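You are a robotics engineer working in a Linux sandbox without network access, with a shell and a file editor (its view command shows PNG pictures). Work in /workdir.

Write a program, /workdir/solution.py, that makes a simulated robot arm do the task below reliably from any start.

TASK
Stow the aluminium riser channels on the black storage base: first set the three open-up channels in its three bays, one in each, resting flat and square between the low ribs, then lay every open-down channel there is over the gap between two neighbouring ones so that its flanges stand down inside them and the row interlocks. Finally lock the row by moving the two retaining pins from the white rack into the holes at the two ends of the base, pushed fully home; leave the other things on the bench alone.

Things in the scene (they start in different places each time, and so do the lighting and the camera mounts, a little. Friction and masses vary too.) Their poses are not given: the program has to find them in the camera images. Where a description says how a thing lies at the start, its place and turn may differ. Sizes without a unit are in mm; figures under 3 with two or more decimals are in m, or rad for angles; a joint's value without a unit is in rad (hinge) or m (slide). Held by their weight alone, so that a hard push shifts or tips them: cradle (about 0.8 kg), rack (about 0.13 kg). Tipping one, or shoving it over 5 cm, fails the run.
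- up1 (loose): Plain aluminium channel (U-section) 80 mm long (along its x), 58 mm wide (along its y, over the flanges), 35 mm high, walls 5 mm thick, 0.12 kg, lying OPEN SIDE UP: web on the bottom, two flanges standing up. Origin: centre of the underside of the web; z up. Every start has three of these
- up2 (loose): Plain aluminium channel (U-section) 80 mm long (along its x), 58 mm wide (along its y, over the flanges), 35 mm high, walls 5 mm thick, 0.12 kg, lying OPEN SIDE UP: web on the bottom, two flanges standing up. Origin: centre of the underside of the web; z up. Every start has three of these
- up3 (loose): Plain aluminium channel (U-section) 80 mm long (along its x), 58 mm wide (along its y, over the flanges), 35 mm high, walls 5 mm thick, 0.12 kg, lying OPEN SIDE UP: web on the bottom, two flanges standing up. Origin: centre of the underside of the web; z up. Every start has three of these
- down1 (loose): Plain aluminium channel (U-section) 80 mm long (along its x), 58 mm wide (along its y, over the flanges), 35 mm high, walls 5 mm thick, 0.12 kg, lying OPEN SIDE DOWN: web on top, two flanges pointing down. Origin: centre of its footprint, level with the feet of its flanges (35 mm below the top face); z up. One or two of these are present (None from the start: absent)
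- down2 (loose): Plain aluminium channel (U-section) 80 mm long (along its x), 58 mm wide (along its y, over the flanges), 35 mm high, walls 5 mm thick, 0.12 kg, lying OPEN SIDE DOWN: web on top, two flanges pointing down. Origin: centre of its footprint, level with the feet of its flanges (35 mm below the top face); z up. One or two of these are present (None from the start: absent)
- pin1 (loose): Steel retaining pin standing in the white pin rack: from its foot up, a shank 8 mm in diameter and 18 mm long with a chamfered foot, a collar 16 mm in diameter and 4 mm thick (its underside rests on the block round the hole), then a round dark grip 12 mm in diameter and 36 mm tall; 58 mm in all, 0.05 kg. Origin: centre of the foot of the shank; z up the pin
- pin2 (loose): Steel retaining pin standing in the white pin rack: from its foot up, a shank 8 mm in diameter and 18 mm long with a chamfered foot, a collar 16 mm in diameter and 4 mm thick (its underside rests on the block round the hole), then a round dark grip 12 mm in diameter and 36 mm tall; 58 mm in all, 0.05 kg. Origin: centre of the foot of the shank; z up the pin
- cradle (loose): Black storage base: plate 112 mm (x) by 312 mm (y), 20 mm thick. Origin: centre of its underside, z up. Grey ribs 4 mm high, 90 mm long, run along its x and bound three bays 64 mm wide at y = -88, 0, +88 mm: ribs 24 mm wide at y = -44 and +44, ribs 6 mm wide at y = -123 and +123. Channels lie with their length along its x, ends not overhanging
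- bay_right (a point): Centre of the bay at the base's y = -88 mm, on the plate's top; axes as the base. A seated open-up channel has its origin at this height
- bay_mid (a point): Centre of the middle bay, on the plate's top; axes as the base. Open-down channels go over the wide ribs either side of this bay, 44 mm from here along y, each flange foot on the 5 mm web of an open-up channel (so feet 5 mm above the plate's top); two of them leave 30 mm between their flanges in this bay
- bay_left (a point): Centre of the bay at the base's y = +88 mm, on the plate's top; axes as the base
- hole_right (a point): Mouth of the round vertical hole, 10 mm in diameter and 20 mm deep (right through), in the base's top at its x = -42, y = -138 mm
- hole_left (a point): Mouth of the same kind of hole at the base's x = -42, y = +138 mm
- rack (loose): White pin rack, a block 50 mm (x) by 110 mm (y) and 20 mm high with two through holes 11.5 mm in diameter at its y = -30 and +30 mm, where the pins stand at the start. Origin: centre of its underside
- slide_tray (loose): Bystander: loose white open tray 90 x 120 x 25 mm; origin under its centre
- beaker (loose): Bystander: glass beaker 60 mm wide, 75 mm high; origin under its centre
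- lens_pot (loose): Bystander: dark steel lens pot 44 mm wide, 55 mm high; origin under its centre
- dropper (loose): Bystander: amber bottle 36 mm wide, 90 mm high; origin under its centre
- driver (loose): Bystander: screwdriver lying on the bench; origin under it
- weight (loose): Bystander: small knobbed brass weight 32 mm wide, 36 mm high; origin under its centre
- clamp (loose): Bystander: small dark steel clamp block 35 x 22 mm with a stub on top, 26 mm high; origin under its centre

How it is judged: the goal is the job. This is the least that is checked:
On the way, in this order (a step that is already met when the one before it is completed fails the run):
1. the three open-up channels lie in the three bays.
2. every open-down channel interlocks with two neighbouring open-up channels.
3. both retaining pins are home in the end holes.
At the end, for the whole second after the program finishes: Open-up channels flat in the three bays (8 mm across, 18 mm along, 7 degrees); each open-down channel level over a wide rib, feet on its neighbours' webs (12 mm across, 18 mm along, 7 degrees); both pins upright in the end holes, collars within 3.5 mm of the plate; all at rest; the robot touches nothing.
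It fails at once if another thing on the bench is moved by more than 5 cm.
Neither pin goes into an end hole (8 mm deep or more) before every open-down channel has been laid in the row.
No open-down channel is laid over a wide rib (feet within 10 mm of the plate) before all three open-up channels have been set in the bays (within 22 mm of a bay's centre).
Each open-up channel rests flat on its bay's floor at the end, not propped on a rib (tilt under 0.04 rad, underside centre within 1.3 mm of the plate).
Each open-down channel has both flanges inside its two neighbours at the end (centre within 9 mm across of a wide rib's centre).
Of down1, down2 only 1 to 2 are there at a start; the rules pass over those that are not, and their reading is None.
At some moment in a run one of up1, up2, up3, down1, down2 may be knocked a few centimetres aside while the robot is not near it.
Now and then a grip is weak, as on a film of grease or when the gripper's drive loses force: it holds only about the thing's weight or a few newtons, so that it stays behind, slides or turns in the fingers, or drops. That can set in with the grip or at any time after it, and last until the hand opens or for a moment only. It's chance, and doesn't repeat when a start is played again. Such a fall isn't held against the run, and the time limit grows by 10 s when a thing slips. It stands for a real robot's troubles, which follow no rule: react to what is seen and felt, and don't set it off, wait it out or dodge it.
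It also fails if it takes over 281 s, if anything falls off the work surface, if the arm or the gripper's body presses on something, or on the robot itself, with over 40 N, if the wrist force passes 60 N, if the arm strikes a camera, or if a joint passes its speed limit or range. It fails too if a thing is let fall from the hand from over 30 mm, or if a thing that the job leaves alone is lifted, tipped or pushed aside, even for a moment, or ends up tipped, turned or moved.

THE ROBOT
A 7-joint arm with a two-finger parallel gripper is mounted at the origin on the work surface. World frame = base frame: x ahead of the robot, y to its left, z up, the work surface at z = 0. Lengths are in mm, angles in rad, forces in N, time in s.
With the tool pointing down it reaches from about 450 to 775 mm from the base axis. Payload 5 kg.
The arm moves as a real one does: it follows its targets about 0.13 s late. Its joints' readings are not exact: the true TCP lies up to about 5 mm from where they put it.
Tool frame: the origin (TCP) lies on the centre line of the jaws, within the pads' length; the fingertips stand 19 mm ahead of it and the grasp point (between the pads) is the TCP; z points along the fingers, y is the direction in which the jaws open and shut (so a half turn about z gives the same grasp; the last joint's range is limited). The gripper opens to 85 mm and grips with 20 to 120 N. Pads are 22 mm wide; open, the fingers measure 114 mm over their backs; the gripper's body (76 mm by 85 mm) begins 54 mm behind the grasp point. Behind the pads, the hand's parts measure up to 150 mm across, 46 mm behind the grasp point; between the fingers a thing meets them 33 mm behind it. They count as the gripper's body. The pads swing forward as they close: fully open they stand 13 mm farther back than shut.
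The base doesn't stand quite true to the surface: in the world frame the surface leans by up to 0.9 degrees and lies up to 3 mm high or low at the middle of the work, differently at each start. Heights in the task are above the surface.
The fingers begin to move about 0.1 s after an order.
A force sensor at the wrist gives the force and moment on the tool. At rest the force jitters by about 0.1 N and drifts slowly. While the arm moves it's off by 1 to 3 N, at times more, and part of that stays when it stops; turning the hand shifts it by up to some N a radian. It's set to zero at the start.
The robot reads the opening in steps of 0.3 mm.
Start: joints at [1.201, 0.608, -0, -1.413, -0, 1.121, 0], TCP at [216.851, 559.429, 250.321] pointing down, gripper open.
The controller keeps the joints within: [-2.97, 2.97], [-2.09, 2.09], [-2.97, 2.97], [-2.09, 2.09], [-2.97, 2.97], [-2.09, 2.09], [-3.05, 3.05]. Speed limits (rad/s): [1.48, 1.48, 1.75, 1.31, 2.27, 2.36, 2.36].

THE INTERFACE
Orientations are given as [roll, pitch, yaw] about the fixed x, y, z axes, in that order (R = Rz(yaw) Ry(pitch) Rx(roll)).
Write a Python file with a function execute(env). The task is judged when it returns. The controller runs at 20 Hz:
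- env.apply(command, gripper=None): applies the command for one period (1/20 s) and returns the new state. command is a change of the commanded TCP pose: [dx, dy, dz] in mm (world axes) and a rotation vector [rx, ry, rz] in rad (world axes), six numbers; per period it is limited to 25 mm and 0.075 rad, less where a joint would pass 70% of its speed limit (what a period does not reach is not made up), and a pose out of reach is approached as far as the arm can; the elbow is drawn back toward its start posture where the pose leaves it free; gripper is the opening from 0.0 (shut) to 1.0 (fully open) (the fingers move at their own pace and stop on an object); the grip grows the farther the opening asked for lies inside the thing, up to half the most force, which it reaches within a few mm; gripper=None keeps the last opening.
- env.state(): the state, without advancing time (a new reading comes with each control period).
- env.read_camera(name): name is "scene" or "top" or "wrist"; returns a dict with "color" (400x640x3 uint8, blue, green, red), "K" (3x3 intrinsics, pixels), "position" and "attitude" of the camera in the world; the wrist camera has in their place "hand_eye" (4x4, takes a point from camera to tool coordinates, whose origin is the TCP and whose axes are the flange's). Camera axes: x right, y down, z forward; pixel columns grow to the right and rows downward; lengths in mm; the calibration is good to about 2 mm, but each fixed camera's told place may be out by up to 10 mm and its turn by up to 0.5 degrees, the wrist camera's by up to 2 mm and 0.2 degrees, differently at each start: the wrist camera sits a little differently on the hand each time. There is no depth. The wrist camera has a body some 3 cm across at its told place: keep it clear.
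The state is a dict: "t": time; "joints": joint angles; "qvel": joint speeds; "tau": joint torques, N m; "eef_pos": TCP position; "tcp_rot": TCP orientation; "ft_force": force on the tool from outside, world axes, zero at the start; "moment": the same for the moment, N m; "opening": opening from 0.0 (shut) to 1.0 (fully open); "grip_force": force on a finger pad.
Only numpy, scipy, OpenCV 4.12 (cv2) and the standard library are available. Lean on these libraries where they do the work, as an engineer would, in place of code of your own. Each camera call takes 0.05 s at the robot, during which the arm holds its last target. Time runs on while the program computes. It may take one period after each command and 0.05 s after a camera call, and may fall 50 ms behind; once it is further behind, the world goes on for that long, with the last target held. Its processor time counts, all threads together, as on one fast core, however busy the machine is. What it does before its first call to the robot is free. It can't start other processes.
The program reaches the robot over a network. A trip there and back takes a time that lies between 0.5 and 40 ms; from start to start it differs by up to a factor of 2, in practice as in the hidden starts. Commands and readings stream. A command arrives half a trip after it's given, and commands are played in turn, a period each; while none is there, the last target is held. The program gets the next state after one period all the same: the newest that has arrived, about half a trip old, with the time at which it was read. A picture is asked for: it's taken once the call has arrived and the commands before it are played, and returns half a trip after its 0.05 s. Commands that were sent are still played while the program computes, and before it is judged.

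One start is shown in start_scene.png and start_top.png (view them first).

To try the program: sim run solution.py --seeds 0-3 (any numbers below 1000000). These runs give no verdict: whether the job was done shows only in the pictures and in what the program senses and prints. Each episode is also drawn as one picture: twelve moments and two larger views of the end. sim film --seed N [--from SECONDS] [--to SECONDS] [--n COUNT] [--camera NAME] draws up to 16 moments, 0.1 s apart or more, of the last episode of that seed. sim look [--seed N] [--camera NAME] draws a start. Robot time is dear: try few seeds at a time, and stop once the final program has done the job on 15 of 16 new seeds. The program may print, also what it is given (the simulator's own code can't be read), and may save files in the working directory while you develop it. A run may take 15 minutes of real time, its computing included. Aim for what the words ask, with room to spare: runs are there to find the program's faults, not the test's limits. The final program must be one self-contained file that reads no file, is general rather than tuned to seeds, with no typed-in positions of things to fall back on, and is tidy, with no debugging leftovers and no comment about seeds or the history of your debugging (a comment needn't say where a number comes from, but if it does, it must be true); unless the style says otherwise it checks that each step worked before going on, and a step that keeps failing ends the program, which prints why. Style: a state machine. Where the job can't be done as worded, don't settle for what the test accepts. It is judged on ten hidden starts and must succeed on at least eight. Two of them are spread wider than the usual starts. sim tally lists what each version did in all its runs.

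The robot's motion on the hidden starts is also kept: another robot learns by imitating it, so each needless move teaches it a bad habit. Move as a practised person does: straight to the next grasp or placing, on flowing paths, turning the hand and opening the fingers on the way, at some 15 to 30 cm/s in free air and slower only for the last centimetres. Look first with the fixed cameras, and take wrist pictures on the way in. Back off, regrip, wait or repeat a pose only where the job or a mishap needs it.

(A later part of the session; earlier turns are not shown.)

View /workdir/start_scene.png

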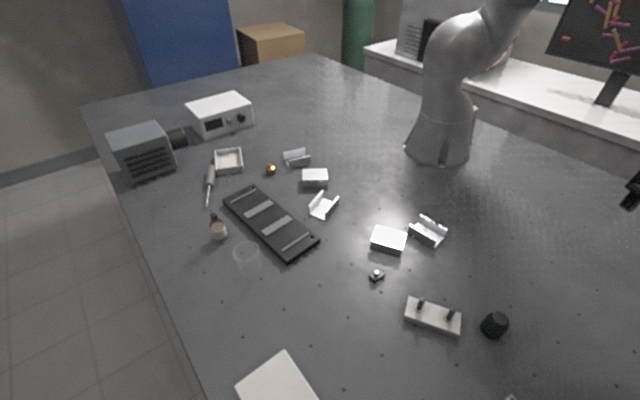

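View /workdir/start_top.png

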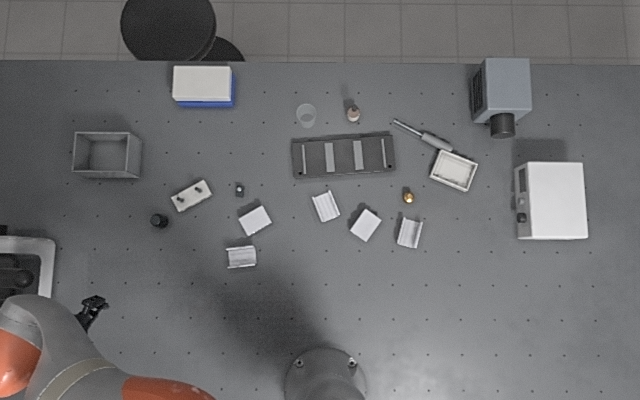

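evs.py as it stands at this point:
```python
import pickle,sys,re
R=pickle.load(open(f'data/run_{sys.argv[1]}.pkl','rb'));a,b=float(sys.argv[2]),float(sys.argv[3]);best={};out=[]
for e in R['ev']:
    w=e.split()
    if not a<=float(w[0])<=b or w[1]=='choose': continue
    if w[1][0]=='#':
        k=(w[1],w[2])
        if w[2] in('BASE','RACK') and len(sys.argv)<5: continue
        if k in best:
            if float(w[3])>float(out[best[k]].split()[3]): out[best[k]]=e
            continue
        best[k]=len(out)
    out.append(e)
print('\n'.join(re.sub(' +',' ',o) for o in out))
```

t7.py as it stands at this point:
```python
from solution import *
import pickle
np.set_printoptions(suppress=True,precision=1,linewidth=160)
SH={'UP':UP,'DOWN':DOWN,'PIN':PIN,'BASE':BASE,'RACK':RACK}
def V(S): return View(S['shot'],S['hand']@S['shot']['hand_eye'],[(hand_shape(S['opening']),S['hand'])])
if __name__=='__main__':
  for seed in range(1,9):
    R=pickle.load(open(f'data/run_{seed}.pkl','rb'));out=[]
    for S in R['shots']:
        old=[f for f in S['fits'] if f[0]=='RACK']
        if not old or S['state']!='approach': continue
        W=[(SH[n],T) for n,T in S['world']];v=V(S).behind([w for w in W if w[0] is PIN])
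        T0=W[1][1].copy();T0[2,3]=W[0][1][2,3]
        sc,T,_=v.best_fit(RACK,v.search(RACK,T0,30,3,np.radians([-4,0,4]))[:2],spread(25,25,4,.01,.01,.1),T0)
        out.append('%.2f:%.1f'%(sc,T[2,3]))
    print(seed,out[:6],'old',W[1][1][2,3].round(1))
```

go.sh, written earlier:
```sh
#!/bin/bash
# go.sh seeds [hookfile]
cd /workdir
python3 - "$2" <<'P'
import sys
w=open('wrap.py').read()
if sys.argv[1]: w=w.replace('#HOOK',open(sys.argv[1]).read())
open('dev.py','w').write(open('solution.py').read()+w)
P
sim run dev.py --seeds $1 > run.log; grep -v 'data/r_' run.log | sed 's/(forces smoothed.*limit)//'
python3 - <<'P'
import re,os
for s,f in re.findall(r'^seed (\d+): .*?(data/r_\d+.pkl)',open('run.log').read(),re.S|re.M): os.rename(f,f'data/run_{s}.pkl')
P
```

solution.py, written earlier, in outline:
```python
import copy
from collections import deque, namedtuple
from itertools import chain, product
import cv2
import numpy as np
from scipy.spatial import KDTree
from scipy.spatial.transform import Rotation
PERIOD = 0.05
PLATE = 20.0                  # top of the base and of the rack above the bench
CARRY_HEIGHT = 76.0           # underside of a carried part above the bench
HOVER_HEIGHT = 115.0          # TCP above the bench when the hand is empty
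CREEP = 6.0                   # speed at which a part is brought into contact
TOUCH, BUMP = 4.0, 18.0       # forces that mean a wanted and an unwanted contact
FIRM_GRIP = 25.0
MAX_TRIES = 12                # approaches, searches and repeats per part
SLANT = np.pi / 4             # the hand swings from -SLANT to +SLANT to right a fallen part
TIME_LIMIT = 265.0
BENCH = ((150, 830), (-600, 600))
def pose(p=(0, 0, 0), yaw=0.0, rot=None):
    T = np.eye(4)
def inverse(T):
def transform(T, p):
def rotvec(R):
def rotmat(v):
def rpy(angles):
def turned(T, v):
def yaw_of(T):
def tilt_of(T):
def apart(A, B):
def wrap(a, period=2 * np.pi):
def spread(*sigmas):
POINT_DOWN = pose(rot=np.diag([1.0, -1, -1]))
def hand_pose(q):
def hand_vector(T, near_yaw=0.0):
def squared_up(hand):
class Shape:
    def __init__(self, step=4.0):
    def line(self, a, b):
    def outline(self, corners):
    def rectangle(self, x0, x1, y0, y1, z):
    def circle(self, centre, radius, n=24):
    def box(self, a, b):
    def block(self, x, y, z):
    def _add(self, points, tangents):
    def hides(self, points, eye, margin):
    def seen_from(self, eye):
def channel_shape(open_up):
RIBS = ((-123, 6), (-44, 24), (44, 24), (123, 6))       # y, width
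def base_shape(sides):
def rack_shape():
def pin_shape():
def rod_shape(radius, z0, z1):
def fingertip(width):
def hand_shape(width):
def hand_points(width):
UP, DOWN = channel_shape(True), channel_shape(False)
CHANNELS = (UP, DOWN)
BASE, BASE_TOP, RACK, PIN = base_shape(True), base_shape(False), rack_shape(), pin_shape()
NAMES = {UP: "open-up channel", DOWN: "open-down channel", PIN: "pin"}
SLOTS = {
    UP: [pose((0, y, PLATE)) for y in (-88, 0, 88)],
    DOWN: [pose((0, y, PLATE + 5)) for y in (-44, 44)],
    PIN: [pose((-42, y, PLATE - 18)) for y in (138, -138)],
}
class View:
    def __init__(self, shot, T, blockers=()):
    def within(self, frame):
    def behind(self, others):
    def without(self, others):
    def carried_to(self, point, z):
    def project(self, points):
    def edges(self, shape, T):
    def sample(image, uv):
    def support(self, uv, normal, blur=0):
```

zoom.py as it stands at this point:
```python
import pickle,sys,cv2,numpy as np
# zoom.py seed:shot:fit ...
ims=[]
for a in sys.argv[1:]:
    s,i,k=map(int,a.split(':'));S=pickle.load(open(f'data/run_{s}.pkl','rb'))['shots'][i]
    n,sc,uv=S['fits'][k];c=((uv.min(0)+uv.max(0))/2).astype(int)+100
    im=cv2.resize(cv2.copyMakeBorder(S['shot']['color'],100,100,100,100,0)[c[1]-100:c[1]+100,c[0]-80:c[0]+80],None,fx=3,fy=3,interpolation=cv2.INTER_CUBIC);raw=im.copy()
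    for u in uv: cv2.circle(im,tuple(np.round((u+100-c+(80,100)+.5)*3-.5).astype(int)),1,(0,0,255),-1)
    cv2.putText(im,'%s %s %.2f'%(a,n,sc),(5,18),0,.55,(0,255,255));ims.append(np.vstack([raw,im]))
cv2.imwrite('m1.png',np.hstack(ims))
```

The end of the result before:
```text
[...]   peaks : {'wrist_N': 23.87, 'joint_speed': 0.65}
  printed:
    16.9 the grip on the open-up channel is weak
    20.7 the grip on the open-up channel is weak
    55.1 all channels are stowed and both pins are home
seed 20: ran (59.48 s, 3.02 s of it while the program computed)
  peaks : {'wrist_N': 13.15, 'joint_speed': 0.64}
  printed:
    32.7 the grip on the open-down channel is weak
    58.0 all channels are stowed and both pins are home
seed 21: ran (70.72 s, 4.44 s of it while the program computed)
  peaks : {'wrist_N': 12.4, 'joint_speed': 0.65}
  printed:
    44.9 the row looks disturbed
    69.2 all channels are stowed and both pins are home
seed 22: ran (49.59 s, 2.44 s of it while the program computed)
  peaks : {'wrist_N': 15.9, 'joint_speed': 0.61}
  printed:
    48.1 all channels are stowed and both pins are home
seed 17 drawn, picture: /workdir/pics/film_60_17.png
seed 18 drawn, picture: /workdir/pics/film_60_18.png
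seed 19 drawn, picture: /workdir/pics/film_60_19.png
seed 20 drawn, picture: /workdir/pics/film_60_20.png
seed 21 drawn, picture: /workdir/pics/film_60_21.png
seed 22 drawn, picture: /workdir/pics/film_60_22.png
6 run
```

```bash
cd /workdir; cat > ends.py <<'E'
from solution import *
import pickle,sys
rows=[]
for s in sys.argv[1:]:
    R=pickle.load(open(f'data/run_{s}.pkl','rb'));B=[S for S in R['shots'] if 'world' in S][-1]['world'][0][1];ims=[]
    for n,w,h in(('scene',64,50),('top',66,34)):
        c=R['end_'+n];v=View(c,pose(c['position'],rot=rpy(c['attitude'])));u=v.project(transform(B,(0,0,35))).astype(int)
        ims.append(cv2.resize(c['color'][u[1]-h:u[1]+h,u[0]-w:u[0]+w],(480,int(480*h/w)),interpolation=cv2.INTER_CUBIC))
    im=np.vstack(ims);cv2.putText(im,s,(5,22),0,.8,(0,255,255),2);rows.append(im)
while len(rows)%4:rows.append(rows[0]*0)
cv2.imwrite('m1.png',np.vstack([np.hstack(rows[i:i+4]) for i in range(0,len(rows),4)]))
E
python3 ends.py 17 18 19 20 21 22; python3 evs.py 17 13 20;  python3 evs.py 21 44 60 | grep -v held; python3 evs.py 19 16 22
```

View /workdir/m1.png

```text
13.27 seat
13.82 lower True dz=-0.0 F=[-1.8 0. 5.3]
13.82 release
14.47 #12 UP 0.75 n=130 670.5 58.5 25.9 | -0.4 0.1 177.8
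14.47 seat 1 -0.2 0.1 20.1 | 0.2 -0.5 179.8
14.47 approach
16.31 #13 UP 0.66 n=128 364.8 -232.3 0.9 | -0.1 0.0 165.2
16.98 #14 UP 0.82 n=118 364.8 -232.7 0.9 | -0.1 0.1 165.0
17.58 grasp
17.58 #15 UP 0.73 n=130 656.7 63.0 20.1 | 0.2 -0.5 177.1
17.94 lift
18.34 carry
19.84 held 0.70 0.0 0.9 -30.3 | -0.0 0.3 180.0 d=[-0. -0.1 0.5]
19.84 #16 UP 0.65 n=73 671.3 57.3 26.0 | -0.1 0.0 177.7
44.27 #34 DOWN 0.63 n=63 682.8 -55.8 28.4 | 0.5 -0.3 173.4
44.89 #35 UP 0.72 n=153 705.6 -194.2 24.5 | -0.3 1.0 -6.8
44.89 !! the row looks disturbed
44.89 put_back
49.06 lower False dz=0.8 F=[ 0. -0. 1.5]
49.06 release
49.67 #37 PIN 0.62 n=107 649.1 268.4 8.4 | 0.1 -0.8 141.1
49.67 seat None -72.6 362.5 5.7 | -0.6 -0.5 147.9
49.67 inspect_row
52.02 #38 DOWN 0.77 n=77 682.2 -56.4 27.9 | 1.4 -1.1 173.5
52.02 seat 1 -1.4 43.4 23.3 | 0.9 -0.4 -179.6
52.02 #38 UP 0.74 n=66 677.7 -100.0 25.0 | -0.9 1.0 -6.3
52.02 seat 1 -0.8 -0.4 20.0 | -0.4 0.3 0.5
52.02 seat 2 -1.0 87.6 20.6 | 0.2 -0.2 0.7
52.02 seat None 38.0 -91.2 19.4 | -0.3 0.0 -0.3
52.02 approach
53.57 #39 UP 0.70 n=121 705.4 -194.9 24.7 | -0.8 0.5 -7.1
54.17 #40 UP 0.78 n=120 705.1 -194.7 24.7 | -0.8 0.5 -7.2
54.77 grasp
55.57 lift
56.12 carry
57.27 seat
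57.92 lower True dz=-0.6 F=[-1.8 0.9 9.8]
57.92 release
58.58 #43 UP 0.69 n=125 666.2 -187.5 25.0 | -0.2 0.9 -6.6
58.58 seat 0 -1.1 -88.3 19.6 | 0.3 0.5 -0.5
58.58 approach
16.29 grasp
16.29 #15 UP 0.53 n=156 683.2 87.0 21.7 | -0.4 -1.3 172.2
16.65 lift
16.90 !! the grip on the open-up channel is weak
16.90 put_back
17.02 held 0.76 0.2 1.4 -29.0 | 0.0 -0.8 -0.1 d=[ 0.1 -0.1 -0.7]
18.17 lower False dz=-21.7 F=[0.5 0.2 2.9]
18.17 release
18.88 #17 UP 0.78 n=130 470.2 -25.0 3.1 | 0.4 -0.7 25.3
18.88 seat None -191.5 -131.7 2.8 | 0.6 0.4 33.0
18.88 approach
18.98 #18 UP 0.82 n=125 470.4 -24.9 2.7 | 0.5 -0.8 25.2
19.34 #19 UP 0.82 n=120 470.5 -24.9 0.4 | 0.5 -0.9 25.3
19.99 grasp
19.99 #20 UP 0.53 n=156 683.1 87.0 21.7 | -0.4 -1.3 172.3
20.41 lift
20.71 !! the grip on the open-up channel is weak
20.71 put_back
20.82 held 0.75 -0.0 1.5 -30.7 | 0.0 -1.2 -0.1 d=[-0.4 -0.2 1.1]
```

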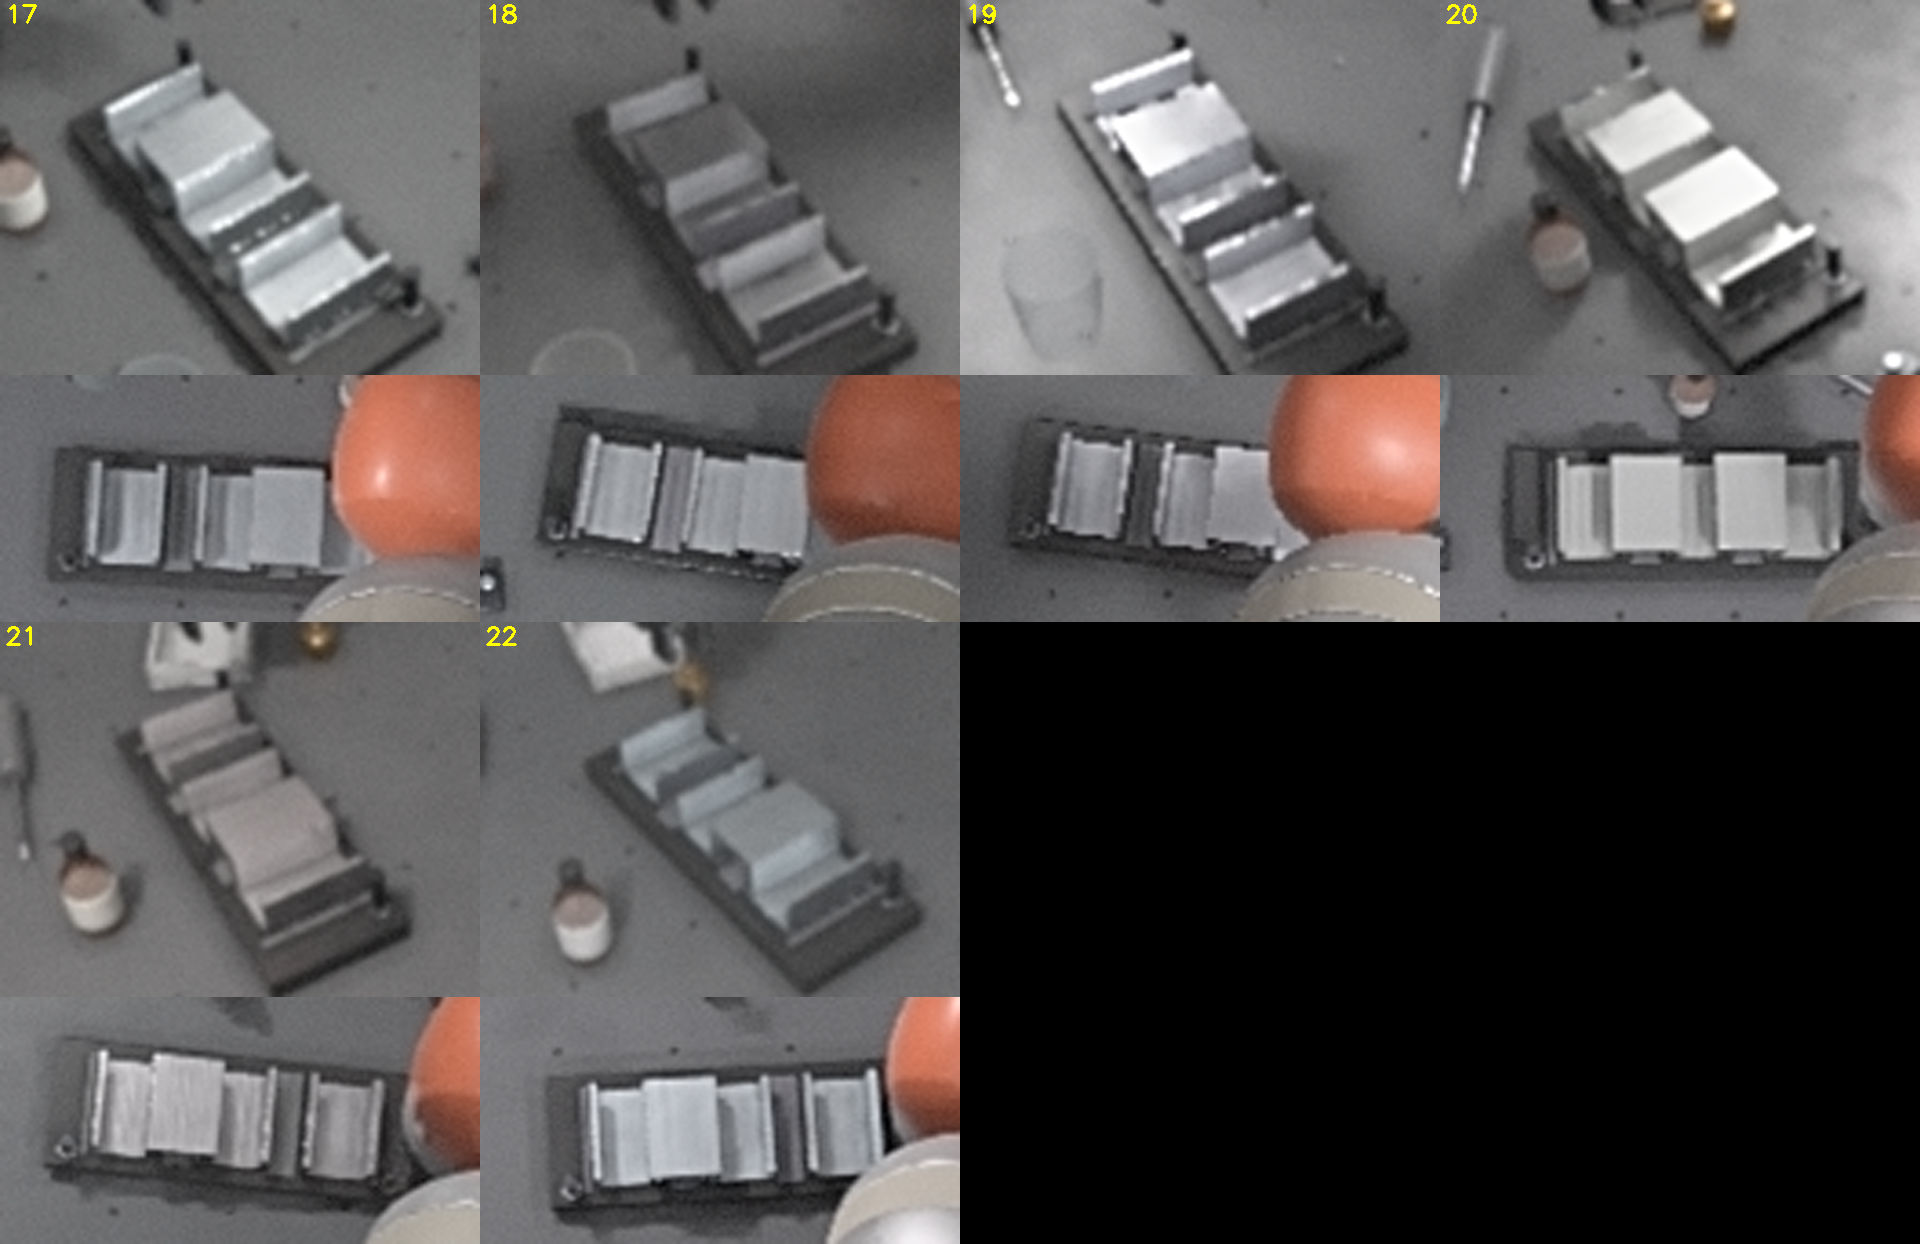

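```bash
cd /workdir; cat > t10.py <<'E'
from t7 import *
import glob
o={'UP':[],'DOWN':[]};ev=[]
for seed in (5,6,8,10,11,12,13,18,19,20,21,22,7,9):
    R=pickle.load(open(f'data/run_{seed}.pkl','rb'));sh=R['shots']
    for i,S in enumerate(sh[:-1]):
        if S['state']=='approach' and sh[i+1]['state']!='approach':
            n=S['world'][S['part']+2][0]
            if n=='PIN' or S['world'][S['part']+2][1][2,3]>15:continue
            T=sh[i+1]['world'][S['part']+2][1] if 'world' in sh[i+1] else sh[i+2]['world'][S['part']+2][1]
            v=V(S);r={h:v.best_fit(h,v.search(h,T,9,1.5),spread(9,9,3,.01,.01,.05))[0] for h in CHANNELS}
            o[n].append((round(r[UP],2),round(r[DOWN],2)))
    f=[View(s['shot'],pose(s['shot']['position'],rot=rpy(s['shot']['attitude']))) for s in sh[:2]]
    e=sorted(c[0] for c in find_channels(*f,find_base(f[0]),find_rack(f[0])));ev.append((round(float(e[-4]),1),round(float(e[-3]),1)))
for k in o: a=np.array(o[k]);print(k,a.min(0)*100,a.max(0)*100,np.sort(a[:,0]-a[:,1])[[0,1,2,-3,-2,-1]]*100)
print(ev)
E
python3 t10.py
cat > hook4.py <<'E'
_sv=Job.survey
def _survey(s):
    r=_sv(s); s.arm.wait(62); return r
Job.survey=_survey
E
./go.sh 17,21 hook4.py; python3 evs.py 17 62 90 | grep -v "held"| head -60
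```

```text
UP [73. 53.] [83. 60.] [14. 16. 17. 27. 28. 29.]
DOWN [35. 72.] [49. 83.] [-45. -45. -44. -34. -34. -32.]
[(-1.1, 1.6), (-1.3, 1.4), (-1.4, 1.8), (-1.1, 0.3), (-1.0, 1.6), (-0.7, 1.7), (-0.7, 1.9), (-0.4, 0.5), (-1.9, 2.0), (-1.0, 1.3), (-1.0, 1.0), (-0.2, 1.3), (-0.9, 0.7), (-0.4, 0.9)]
seed 17: ran (112.4 s, 2.98 s of it while the program computed)
  peaks : {'wrist_N': 15.6, 'joint_speed': 0.63}
  printed:
    110.9 all channels are stowed and both pins are home
seed 21: ran (114.71 s, 2.34 s of it while the program computed)
  peaks : {'wrist_N': 39.47, 'joint_speed': 0.64}
  printed:
    113.1 all channels are stowed and both pins are home
seed 17 drawn, picture: /workdir/pics/film_62_17.png
seed 21 drawn, picture: /workdir/pics/film_62_21.png
2 run
63.08 approach
64.08 #2 UP 0.71 n=126 415.0 352.7 6.6 | -0.1 -0.1 9.3
64.75 #3 UP 0.82 n=118 415.2 353.5 7.4 | -0.0 -0.2 9.3
65.38 grasp
65.67 lift
66.08 carry
68.60 seat
69.10 lower True dz=0.2 F=[-1.4 -0.5 6.7]
69.10 release
69.75 #6 UP 0.77 n=130 673.3 146.8 27.2 | 0.5 -0.1 -2.1
69.75 seat 2 -1.1 88.2 20.4 | -0.1 0.3 0.0
69.75 approach
70.90 #7 UP 0.66 n=74 409.4 177.5 6.7 | -0.1 0.0 134.7
71.55 #8 UP 0.84 n=118 408.2 177.7 5.2 | -0.2 -0.2 134.3
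72.18 grasp
72.18 #9 UP 0.67 n=142 659.7 150.7 20.4 | -0.1 0.3 -1.6
72.54 lift
72.94 carry
74.04 #10 UP 0.76 n=103 673.7 146.4 27.5 | 0.6 -0.1 -2.0
75.29 seat
75.84 lower True dz=-0.0 F=[-2.2 0.7 6.9]
75.84 release
76.49 #12 UP 0.76 n=130 670.7 58.5 26.0 | -0.4 -0.0 178.0
76.49 seat 1 -0.0 0.1 20.1 | 0.2 -0.7 179.9
76.49 approach
78.34 #13 UP 0.48 n=51 310.1 -230.8 3.9 | 0.0 -0.0 166.1
79.14 #14 UP 0.79 n=138 310.2 -226.0 0.9 | -0.0 0.1 165.1
79.14 approach
79.45 #15 UP 0.79 n=138 309.9 -226.0 0.8 | 0.0 0.1 165.1
80.05 #16 UP 0.79 n=136 310.0 -226.3 0.7 | 0.0 0.2 165.1
82.60 lower False dz=0.0 F=[0.3 0.3 0.2]
82.60 grasp
83.40 lift
83.80 carry
85.51 #17 UP 0.67 n=61 672.2 56.9 26.1 | -0.1 -0.1 177.7
86.66 seat
87.16 lower True dz=0.3 F=[-1.6 -0.3 8.8]
87.16 release
87.82 #19 UP 0.76 n=138 668.0 -30.2 26.4 | -0.3 0.1 178.2
87.82 seat 0 0.6 -88.2 21.4 | 0.2 -0.7 -179.9
87.82 approach
88.72 #20 DOWN 0.57 n=61 460.0 13.2 4.4 | 0.2 -0.0 21.8
89.47 #21 DOWN 0.83 n=78 459.1 13.2 2.1 | 0.1 -0.2 21.8
```

```bash
cd /workdir && wc -l solution.py && sed -n 1,520p solution.py
```

```bash
cd /workdir && sed -n 520,1000p solution.py
```

```bash
cd /workdir && sed -n 1000,1500p solution.py
```

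```text
1506 solution.py
"""Stow the riser channels on the storage base and lock the row with the two pins.

The fixed cameras find the parts; the wrist camera refines each pose on the way in by fitting
the part's edges. Moves are sums of overlapping smooth strokes, so that lifting, travelling,
correcting and descending flow into each other. Job is the state machine. Units: mm, rad, N, s.
"""
import copy
from collections import deque, namedtuple
from itertools import chain, product

import cv2
import numpy as np
from scipy.spatial import KDTree
from scipy.spatial.transform import Rotation

cv2.setNumThreads(1)

PERIOD = 0.05
PLATE = 20.0                  # top of the base and of the rack above the bench
CARRY_HEIGHT = 76.0           # underside of a carried part above the bench
HOVER_HEIGHT = 115.0          # TCP above the bench when the hand is empty
CREEP = 6.0                   # speed at which a part is brought into contact
TOUCH, BUMP = 4.0, 18.0       # forces that mean a wanted and an unwanted contact
FIRM_GRIP = 25.0
MAX_TRIES = 12                # approaches, searches and repeats per part
SLANT = np.pi / 4             # the hand swings from -SLANT to +SLANT to right a fallen part
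TIME_LIMIT = 265.0
BENCH = ((150, 830), (-600, 600))


# ---------------------------------------------------------------- geometry

def pose(p=(0, 0, 0), yaw=0.0, rot=None):
    """4x4 transform from a position and either a yaw or a rotation matrix."""
    T = np.eye(4)
    c, s = np.cos(yaw), np.sin(yaw)
    T[:3, :3] = [[c, -s, 0], [s, c, 0], [0, 0, 1]] if rot is None else rot
    T[:3, 3] = p
    return T


def inverse(T):
    return pose(-T[:3, :3].T @ T[:3, 3], rot=T[:3, :3].T)


def transform(T, p):
    return np.asarray(p, float) @ T[:3, :3].T + T[:3, 3]


def rotvec(R):
    return Rotation.from_matrix(R).as_rotvec()


def rotmat(v):
    return cv2.Rodrigues(np.asarray(v, float))[0]


def rpy(angles):
    return Rotation.from_euler("xyz", angles).as_matrix()


def turned(T, v):
    """T turned about its own origin by a rotation vector in outer axes."""
    return pose(T[:3, 3], rot=rotmat(v) @ T[:3, :3])


def yaw_of(T):
    return np.arctan2(T[1, 0], T[0, 0])


def tilt_of(T):
    return np.arccos(np.clip(T[2, 2], -1, 1))


def apart(A, B):
    """Level distance between two poses."""
    return np.linalg.norm(A[:2, 3] - B[:2, 3])


def wrap(a, period=2 * np.pi):
    return (a + period / 2) % period - period / 2


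def spread(*sigmas):
    """Pose covariance from the deviations of three shifts and three turns."""
    return np.diag(np.square(sigmas, dtype=float))


POINT_DOWN = pose(rot=np.diag([1.0, -1, -1]))


def hand_pose(q):
    """Tool pose from x, y, z and the roll, pitch and yaw away from pointing down."""
    return pose(q[:3], rot=rpy(q[3:])) @ POINT_DOWN


def hand_vector(T, near_yaw=0.0):
    roll, pitch, yaw = Rotation.from_matrix((T @ POINT_DOWN)[:3, :3]).as_euler("xyz")
    return np.r_[T[:3, 3], roll, pitch, near_yaw + wrap(yaw - near_yaw)]


# ---------------------------------------------------------------- shapes

class Shape:
    """Edges that may show in a picture, and the solids that may hide them."""

    def __init__(self, step=4.0):
        self.step = step
        self.points, self.tangents = np.zeros((0, 3)), np.zeros((0, 3))
        self.boxes = np.zeros((0, 2, 3))
        self.cylinders = []

    def line(self, a, b):
        a, b = np.array(a, float), np.array(b, float)
        length = np.linalg.norm(b - a)
        n = max(1, round(length / self.step))
        self._add(a + np.outer((np.arange(n) + 0.5) / n, b - a), np.tile((b - a) / length, (n, 1)))

    def outline(self, corners):
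        for a, b in zip(corners, corners[1:] + corners[:1]):
            self.line(a, b)

    def rectangle(self, x0, x1, y0, y1, z):
        self.outline([(x0, y0, z), (x1, y0, z), (x1, y1, z), (x0, y1, z)])

    def circle(self, centre, radius, n=24):
        a = np.arange(n) * 2 * np.pi / n
        c, s = np.cos(a), np.sin(a)
        self._add(centre + radius * np.c_[c, s, 0 * a], np.c_[-s, c, 0 * a])

    def box(self, a, b):
        self.boxes = np.concatenate([self.boxes, [[np.minimum(a, b), np.maximum(a, b)]]])

    def block(self, x, y, z):
        """A solid block standing on the origin, with its top and bottom edges."""
        self.box((-x / 2, -y / 2, 0), (x / 2, y / 2, z))
        for level in (0, z):
            self.rectangle(-x / 2, x / 2, -y / 2, y / 2, level)

    def _add(self, points, tangents):
        self.points = np.vstack([self.points, points])
        self.tangents = np.vstack([self.tangents, tangents])

    def hides(self, points, eye, margin):
        """Which points are hidden from the eye by the solids, grown by the margin."""
        ray = eye - points
        ray[np.abs(ray) < 1e-9] = 1e-9
        a = (self.boxes[:, None, 0] - margin - points) / ray
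        b = (self.boxes[:, None, 1] + margin - points) / ray
        enter = np.maximum(np.minimum(a, b).max(2), 0)
        hidden = (enter < np.minimum(np.maximum(a, b).min(2), 1)).any(0)
        for radius, z0, z1 in self.cylinders:
            a, b = (z0 - margin - points[:, 2]) / ray[:, 2], (z1 + margin - points[:, 2]) / ray[:, 2]
            enter, leave = np.maximum(np.minimum(a, b), 0), np.minimum(np.maximum(a, b), 1)
            flat = ray[:, :2]
            t = np.clip(-(points[:, :2] * flat).sum(1) / (flat * flat).sum(1), enter, leave)
            nearest = np.linalg.norm(points[:, :2] + t[:, None] * flat, axis=1)
            hidden |= (enter < leave) & (nearest < radius + margin)
        return hidden

    def seen_from(self, eye):
        """Edge points and tangents that the shape itself does not hide."""
        points, tangents = [self.points], [self.tangents]
        distance, bearing = np.hypot(eye[0], eye[1]), np.arctan2(eye[1], eye[0])
        for radius, z0, z1 in self.cylinders:
            if distance > 1.5 * radius:
                z = np.arange(z0 + 1, z1, 2.0)
                for a in bearing + np.array([-1, 1]) * np.arccos(radius / distance):
                    points.append(np.c_[np.tile([radius * np.cos(a), radius * np.sin(a)], (len(z), 1)), z])
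                    tangents.append(np.tile([0, 0, 1.0], (len(z), 1)))
        points, tangents = np.vstack(points), np.vstack(tangents)
        keep = ~self.hides(points, eye, -0.15)
        return points[keep], tangents[keep]


def channel_shape(open_up):
    s = Shape(5.0)
    profile = [(-29, 0), (29, 0), (29, 35), (24, 35), (24, 5), (-24, 5), (-24, 35), (-29, 35)]
    if not open_up:
        profile = [(y, 35 - z) for y, z in profile]
    for x in (-40, 40):
        s.outline([(x, y, z) for y, z in profile])
    for y, z in profile:
        if z in (0, 35):          # the inner corners do not show against the brushed finish
            s.line((-40, y, z), (40, y, z))
    s.box((-40, -29, 0 if open_up else 30), (40, 29, 5 if open_up else 35))
    for side in (-1, 1):
        s.box((-40, 24 * side, 0), (40, 29 * side, 35))
    return s


RIBS = ((-123, 6), (-44, 24), (44, 24), (123, 6))       # y, width


def base_shape(sides):
    """The base; from far above only its top is clear, so the sides can be left out."""
    s = Shape(6.0)
    if sides:
        s.block(112, 312, PLATE)
    else:
        s.rectangle(-56, 56, -156, 156, PLATE)
    for y, width in RIBS:
        s.rectangle(-45, 45, y - width / 2, y + width / 2, PLATE + 4)
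    for y in (-138, 138):
        s.circle((-42, y, PLATE), 5, 16)
    return s


def rack_shape():
    s = Shape(4.0)
    s.block(50, 110, PLATE)
    return s


def pin_shape():
    s = Shape()
    s.cylinders = [(4, 4, 18), (8, 18, 22), (6, 22, 58)]
    for radius, z in ((2, 0), (8, 18), (8, 22), (6, 22), (6, 58)):
        s.circle((0, 0, z), radius)
    return s


def rod_shape(radius, z0, z1):
    s = Shape()
    s.cylinders = [(radius, z0, z1)]
    return s


def fingertip(width):
    """How far the fingertips stand ahead of the TCP at this opening; they swing on an arc."""
    return np.sqrt(57.0 ** 2 - (width / 2 - 5.7) ** 2) - 37.7


def hand_shape(width):
    s = Shape()
    tip, half = fingertip(width), width / 2
    s.box((-38, -43, -150), (38, 43, -87))
    for side in (-1, 1):
        s.box((-11, side * half, tip - 38), (11, side * (half + 8), tip))
        s.box((-14, side * (half + 1), -70), (14, side * (half + 19), tip - 36))
        s.box((-20, side * max(half - 14, 7), -70), (20, side * (half + 50), tip - 56))
    return s


def hand_points(width):
    """Points on the underside of the fingers, the body and the camera, in the tool frame."""
    tip, half = fingertip(width), width / 2
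    rows = ((11, half, tip), (11, half + 7.5, tip), (11, half + 14.5, tip - 20), (14, half + 22, tip - 36),
            (20, min(half + 40, 75), -46), (38, 43, -54), (38, 15, -54))
    points = [(x, side * y, z) for reach, y, z in rows for x in np.linspace(-reach, reach, 7) for side in (-1, 1)]
    return np.array(points + [(x, y, -109) for x in (57, 87) for y in (-7, 23)])


UP, DOWN = channel_shape(True), channel_shape(False)
CHANNELS = (UP, DOWN)
BASE, BASE_TOP, RACK, PIN = base_shape(True), base_shape(False), rack_shape(), pin_shape()
NAMES = {UP: "open-up channel", DOWN: "open-down channel", PIN: "pin"}

# Where the parts belong, in the base's frame, in the order of the job.
SLOTS = {
    UP: [pose((0, y, PLATE)) for y in (-88, 0, 88)],
    DOWN: [pose((0, y, PLATE + 5)) for y in (-44, 44)],
    PIN: [pose((-42, y, PLATE - 18)) for y in (138, -138)],
}


# ---------------------------------------------------------------- vision

class View:
    """A picture with its camera pose; finds and fits shapes by their edges."""

    def __init__(self, shot, T, blockers=()):
        self.focal, self.centre = shot["K"][0, 0], shot["K"][:2, 2]
        self.T, self.to_camera, self.blockers = T, inverse(T), list(blockers)
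        grey = cv2.cvtColor(shot["color"], cv2.COLOR_BGR2GRAY).astype(np.float32) + 20
        self.grey = np.log(grey)
        smooth, level = cv2.GaussianBlur(grey, (0, 0), 0.7), cv2.blur(grey, (11, 11))
        self.gx = cv2.Sobel(smooth, cv2.CV_32F, 1, 0, scale=1 / 8) / level
        self.gy = cv2.Sobel(smooth, cv2.CV_32F, 0, 1, scale=1 / 8) / level
        xx, yy = self.gx * self.gx, self.gy * self.gy
        norm = xx + yy + 0.02 ** 2
        # Edge direction as a doubled angle, weighted by a saturating strength; one entry per blur.
        self.fields = {0: cv2.merge([(xx - yy) / norm, 2 * self.gx * self.gy / norm])}

    def within(self, frame):
        """The same picture, with poses expressed in another frame."""
        view, back = copy.copy(self), inverse(frame)
        view.T, view.to_camera = back @ self.T, self.to_camera @ frame
        view.blockers = [(shape, back @ T) for shape, T in self.blockers]
        return view

    def behind(self, others):
        """The same picture, knowing that these (shape, pose) pairs block the sight."""
        view = copy.copy(self)
        view.blockers = self.blockers + list(others)
        return view

    def without(self, others):
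        """The same picture with the edges of these (shape, pose) pairs struck out of searches."""
        mask = np.ones(self.grey.shape, np.float32)
        for shape, T in others:
            _, uv, normal = self.edges(shape, T)
            for point, along in zip(uv, 5 * normal[:, ::-1] * (1, -1)):
                cv2.line(mask, np.int32(point - along).tolist(), np.int32(point + along).tolist(), 0, 5)
        view = copy.copy(self)
        view.fields = {0: self.fields[0] * mask[..., None]}
        return view

    def carried_to(self, point, z):
        """The point at height z on the line of sight through this one."""
        eye = self.T[:3, 3]
        return eye + (point - eye) * (z - eye[2]) / (point[2] - eye[2])

    def project(self, points):
        c = transform(self.to_camera, points)
        return c[..., :2] / np.maximum(c[..., 2:], 1) * self.focal + self.centre

    def edges(self, shape, T):
        """Visible edge points: place, pixel and unit normal in the picture."""
        eye = self.T[:3, 3]
        points, tangents = shape.seen_from(transform(inverse(T), eye))
        points, tangents = transform(T, points), tangents @ T[:3, :3].T
        uv = self.project(points)
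        along = self.project(points + tangents) - uv
        length = np.linalg.norm(along, axis=1)
        keep = (uv > 3).all(1) & (uv < np.array(self.grey.shape[::-1]) - 4).all(1)
        keep &= length > 0.2 * length.max(initial=0)
        for other, place in self.blockers:
            back = inverse(place)
            keep &= ~other.hides(transform(back, points), transform(back, eye), 0.8)
        return points[keep], uv[keep], np.c_[-along[keep, 1], along[keep, 0]] / length[keep, None]

    @staticmethod
    def sample(image, uv):
        return cv2.remap(image, uv.astype(np.float32), None, cv2.INTER_LINEAR)

    def support(self, uv, normal, blur=0):
        """How well the picture shows an edge of this normal at each pixel, from -1 to 1."""
        if blur not in self.fields:
            self.fields[blur] = cv2.GaussianBlur(self.fields[0], (0, 0), blur)
        f = self.sample(self.fields[blur], uv)
        nx, ny = normal.T.astype(np.float32)
        return f[..., 0] * (nx * nx - ny * ny) + f[..., 1] * (2 * nx * ny)

    def score(self, shape, T, blur=0):
        _, uv, normal = self.edges(shape, T)
        return float(self.support(uv[None], normal, blur).sum() / (len(uv) + 10)) if len(uv) else 0.0

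    def search(self, shape, T, reach, step, turns=(0.0,)):
        """The best pose for each turn on a level grid of shifts about T, the best of all first."""
        r = np.arange(-reach, reach + 0.1, step)
        shifts = np.dstack([*np.meshgrid(r, r), np.zeros((len(r), len(r)))]).reshape(-1, 3)
        moved = (shifts @ self.T[:3, :3]).astype(np.float32)
        blur = round(0.8 * step * self.focal / np.linalg.norm(T[:3, 3] - self.T[:3, 3])) / 2
        found = []
        for turn in turns:
            start = turned(T, (0, 0, turn))
            points, _, normal = self.edges(shape, start)
            if len(points) >= 10:
                pick = np.linspace(0, len(points) - 1, min(90, len(points))).astype(int)
                c = transform(self.to_camera, points[pick]).astype(np.float32) + moved[:, None]
                uv = c[..., :2] / c[..., 2:] * np.float32(self.focal) + self.centre.astype(np.float32)
                scores = self.support(uv, normal[pick], blur).mean(1)
                found.append((scores.max(), pose(shifts[scores.argmax()]) @ start))
        return [T for _, T in sorted(found, key=lambda f: -f[0])]

    def edge_gaps(self, uv, normal, reach):
        """Distance along each normal to the likeliest edge within reach, and its merit."""
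        offsets = np.arange(-reach - 0.5, reach + 0.6, 0.5)
        probe = uv[:, None] + offsets[:, None] * normal[:, None]
        gx, gy = self.sample(self.gx, probe), self.sample(self.gy, probe)
        across = np.abs(gx * normal[:, :1] + gy * normal[:, 1:])
        aligned = across > 2 * np.abs(gy * normal[:, :1] - gx * normal[:, 1:])
        left, mid, right = across[:, :-2], across[:, 1:-1], across[:, 2:]
        merit = ((mid >= left) & (mid > right) & aligned[:, 1:-1]) * mid / (mid + 0.04)
        k = (merit * np.exp(-0.5 * (offsets[1:-1] / reach) ** 2)).argmax(1)
        at = np.arange(len(k)), k
        bend = np.minimum(left[at] - 2 * mid[at] + right[at], -1e-9)
        return offsets[1:-1][k] + np.clip(0.25 * (left[at] - right[at]) / bend, -0.25, 0.25), merit[at]

    def fit(self, shape, T, cov, prior=None, reaches=(6, 4, 3, 2, 2)):
        """Robust Gauss-Newton fit of the edges, tied to a prior. Returns (score, pose, covariance)."""
        prior = T if prior is None else prior
        information = tie = np.linalg.inv(cov)
        for reach in reaches:
            points, uv, normal = self.edges(shape, T)
            if len(points) < 10:
                break
            gap, merit = self.edge_gaps(uv, normal, reach)
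            c = transform(self.to_camera, points)
            pull = np.c_[normal, -(normal * c[:, :2]).sum(1) / c[:, 2]] * (self.focal / c[:, 2:])
            pull = pull @ self.T[:3, :3].T
            J = np.c_[pull, np.cross(points - T[:3, 3], pull)]
            drift = np.r_[T[:3, 3] - prior[:3, 3], rotvec(T[:3, :3] @ prior[:3, :3].T)]
            move = np.zeros(6)
            for _ in range(3):
                weighted = J.T * (0.25 * merit / (1 + ((gap - J @ move) / (0.3 * reach)) ** 2))
                information = weighted @ J + tie
                move = np.linalg.solve(information, weighted @ gap - tie @ drift)
            T = pose(move[:3]) @ turned(T, move[3:])
        return self.score(shape, T), T, np.linalg.inv(information)

    def best_fit(self, shape, starts, cov, prior=None, **options):
        fits = [self.fit(shape, T, cov, prior, **options) for T in starts]
        return max(fits, key=lambda f: f[0], default=(0.0, prior, cov))

    def outlines(self, rectangles, z, turns, count, area=BENCH, cell=3.0):
        """Best (score, pose) pairs for a pattern of rectangles (x, y, length, width, brightness) at height z."""
        xs, ys = (np.arange(lo, hi, cell) for lo, hi in area)
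        plan = cv2.GaussianBlur(self.brightness(np.eye(4), xs, ys, z), (0, 0), 0.7)
        gx, gy = (cv2.Sobel(plan, cv2.CV_32F, i, 1 - i, scale=1 / 8) for i in (1, 0))
        norm = np.sqrt(gx * gx + gy * gy + 0.025 ** 2)
        half = int(max(np.hypot(abs(x) + l / 2, abs(y) + w / 2) for x, y, l, w, _ in rectangles) / cell) + 4
        sx, sy = np.meshgrid(*[np.arange(-half, half + 1, dtype=np.float32) * cell] * 2)
        replies = []
        for turn in turns:
            u, v = sx * np.cos(turn) + sy * np.sin(turn), sy * np.cos(turn) - sx * np.sin(turn)
            stencil = sum(sign * np.clip(0.5 + np.minimum(l / 2 - abs(u - x), w / 2 - abs(v - y)) / cell, 0, 1)
                          for x, y, l, w, sign in rectangles).astype(np.float32)
            kx, ky = (cv2.Sobel(stencil, cv2.CV_32F, i, 1 - i) for i in (1, 0))
            reply = cv2.filter2D(gx / norm, -1, kx) + cv2.filter2D(gy / norm, -1, ky)
            replies.append(reply / np.hypot(kx, ky).sum())
        best, which = np.max(replies, 0), np.argmax(replies, 0)
        found = []
        for _ in range(count):
            i, j = np.unravel_index(best.argmax(), best.shape)
            found.append((float(best[i, j]), pose((xs[j], ys[i], 0), turns[which[i, j]])))
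            cv2.circle(best, (int(j), int(i)), 16, -1, -1)
        return found

    def brightness(self, T, xs, ys, z):
        """Log brightness on a grid in the plane z of the frame T."""
        grid = np.dstack([*np.meshgrid(xs, ys), np.full((len(ys), len(xs)), z)])
        return self.sample(self.grey, self.project(transform(T, grid)))


ON_BENCH = spread(30, 30, 0.01, 1e-4, 1e-4, 0.3)
WAYS_OF_LYING = [         # oddness, roll, pitch, height of a channel's centre above the bench
    (0, 0, 0, 17.5), (0, 0, 0, 40),                                           # on the bench, on the base
    (0.03, 0, 0.3, 29), (0.03, 0.35, 0, 28), (0.03, 0.15, 0, 43), (0.05, 0, 0.55, 38),     # on an edge or a rib
    (0.05, 0, 0, 74), (0.07, 0, 0.45, 55), (0.07, 0.55, 0, 52),               # on or against other channels
    (0.07, np.pi / 2, 0, 29), (0.12, np.pi / 2, 0, 50), (0.12, np.pi, 0, 17.5),            # on its side, overturned
]
LYING_PIN = pose((-29, 0, 9.1), rot=rpy((0, np.pi / 2 + 0.055, 0)))      # on its collar and its head
HALF_TURN = np.radians(np.arange(0, 180, 7.5))


def find_base(top):
    pattern = [(0, 0, 112, 312, -0.5)] + [(0, y, 90, width, 1) for y, width in RIBS]
    score, T = top.outlines(pattern, PLATE + 2, np.radians(np.arange(-60, 61, 5)), 1)[0]
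    if score < 0.4:
        return None
    starts = top.search(BASE_TOP, T, 4.5, 1.5, np.radians(np.arange(-3, 4)))[:2]
    return top.best_fit(BASE_TOP, starts, ON_BENCH, reaches=(1.5, 1, 1))[1]


def find_rack(top):
    pattern = [(0, 0, 50, 110, 1), (0, 30, 14, 14, -1), (0, -30, 14, 14, -1)]
    score, T = top.outlines(pattern, PLATE, HALF_TURN, 1)[0]
    return top.fit(RACK, T, ON_BENCH, reaches=(2, 1.5))[1] if score > 0.62 else None


def find_channels(top, scene, base, rack):
    """Channels on the bench as (evidence of lying open side up, {shape: pose}), the clearest first."""
    found = []
    for outline, start in top.outlines([(0, 0, 80, 60, 1)], 28, HALF_TURN, 9):
        x, y, _ = transform(inverse(base), start[:3, 3])
        if outline < 0.65 or apart(start, rack) < 50 or (abs(x) < 70 and abs(y) < 170):
            continue
        above, oblique, poses = {}, {}, {}
        for shape in (UP, DOWN):
            near = top.search(shape, start, 7.5, 1.5, np.radians([-10, -5, 0, 5, 10, 85, 90, 95]))
            above[shape], poses[shape], _ = top.best_fit(shape, near[:1], ON_BENCH, reaches=(1.5, 1))
            near = scene.search(shape, poses[shape], 28, 2)
            oblique[shape] = scene.best_fit(shape, near, spread(30, 30, 0.01, 1e-4, 1e-4, 0.03), reaches=(2, 1.5))[0]
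        clarity = outline + max(above[UP], above[DOWN] - 0.1)
        if clarity > 1.24:
            stripes = top.brightness(poses[DOWN], np.arange(-30, 31, 4), np.arange(-24, 25, 2), 35).mean(1).std()
            found.append((clarity, np.log(stripes / 0.04 + 0.2) + 5 * (oblique[UP] - oblique[DOWN]), poses))
    return [f[1:] for f in sorted(found, key=lambda f: -f[0])]


def find_clutter(top, base, channels):
    """Bench points at which the top camera shows anything but bare bench, the base or a channel."""
    xs, ys = (np.arange(lo, hi, 4.0) for lo, hi in BENCH)
    plan = np.uint8(np.clip(80 * (top.brightness(np.eye(4), xs, ys, 15) - 3), 0, 255))
    rows, columns = np.nonzero(cv2.absdiff(cv2.medianBlur(plan, 5), cv2.medianBlur(plan, 41)) > 14)
    points = np.c_[xs[columns], ys[rows], np.zeros(len(rows))]
    for T, half_size in [(base, (72, 172))] + [(T, (55, 44)) for T in channels]:
        points = points[(np.abs(transform(inverse(T), points)[:, :2]) > half_size).any(1)]
    return points[:, :2]


def channel_starts(view, shape, near):
    """For each way in which a channel may lie about a point of the bench: how odd that is, and rough poses."""
    centre = np.array([0, 0, 17.5])
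    for oddness, roll, pitch, height in WAYS_OF_LYING:
        R = rpy((roll, pitch, 0))
        turns = np.radians(np.arange(0, 180 if abs(R[2, 2]) == 1 else 360, 10))
        yield oddness, view.search(shape, pose(near + (0, 0, height) - R @ centre, rot=R), 100, 5, turns)[:3]


def lying_pins(view, near):
    """(score, pose) of what looks like a lying pin about a point of the bench: dark grip, bright collar and shank."""
    pattern = [(11, 0, 36, 12, -1), (-9, 0, 4, 16, 0.7), (-20, 0, 18, 8, 0.7)]
    area, z = [(c - 200, c + 200) for c in near[:2]], near[2] + 15
    found = view.outlines(pattern, z, np.radians(np.arange(0, 360, 10)), 6, area, 1.5)
    return [(score, pose((0, 0, z)) @ T) for score, T in found]


# ---------------------------------------------------------------- arm

class Failure(Exception):
    """The job cannot go on."""


class Dropped(Exception):
    """The part is no longer between the fingers."""
```

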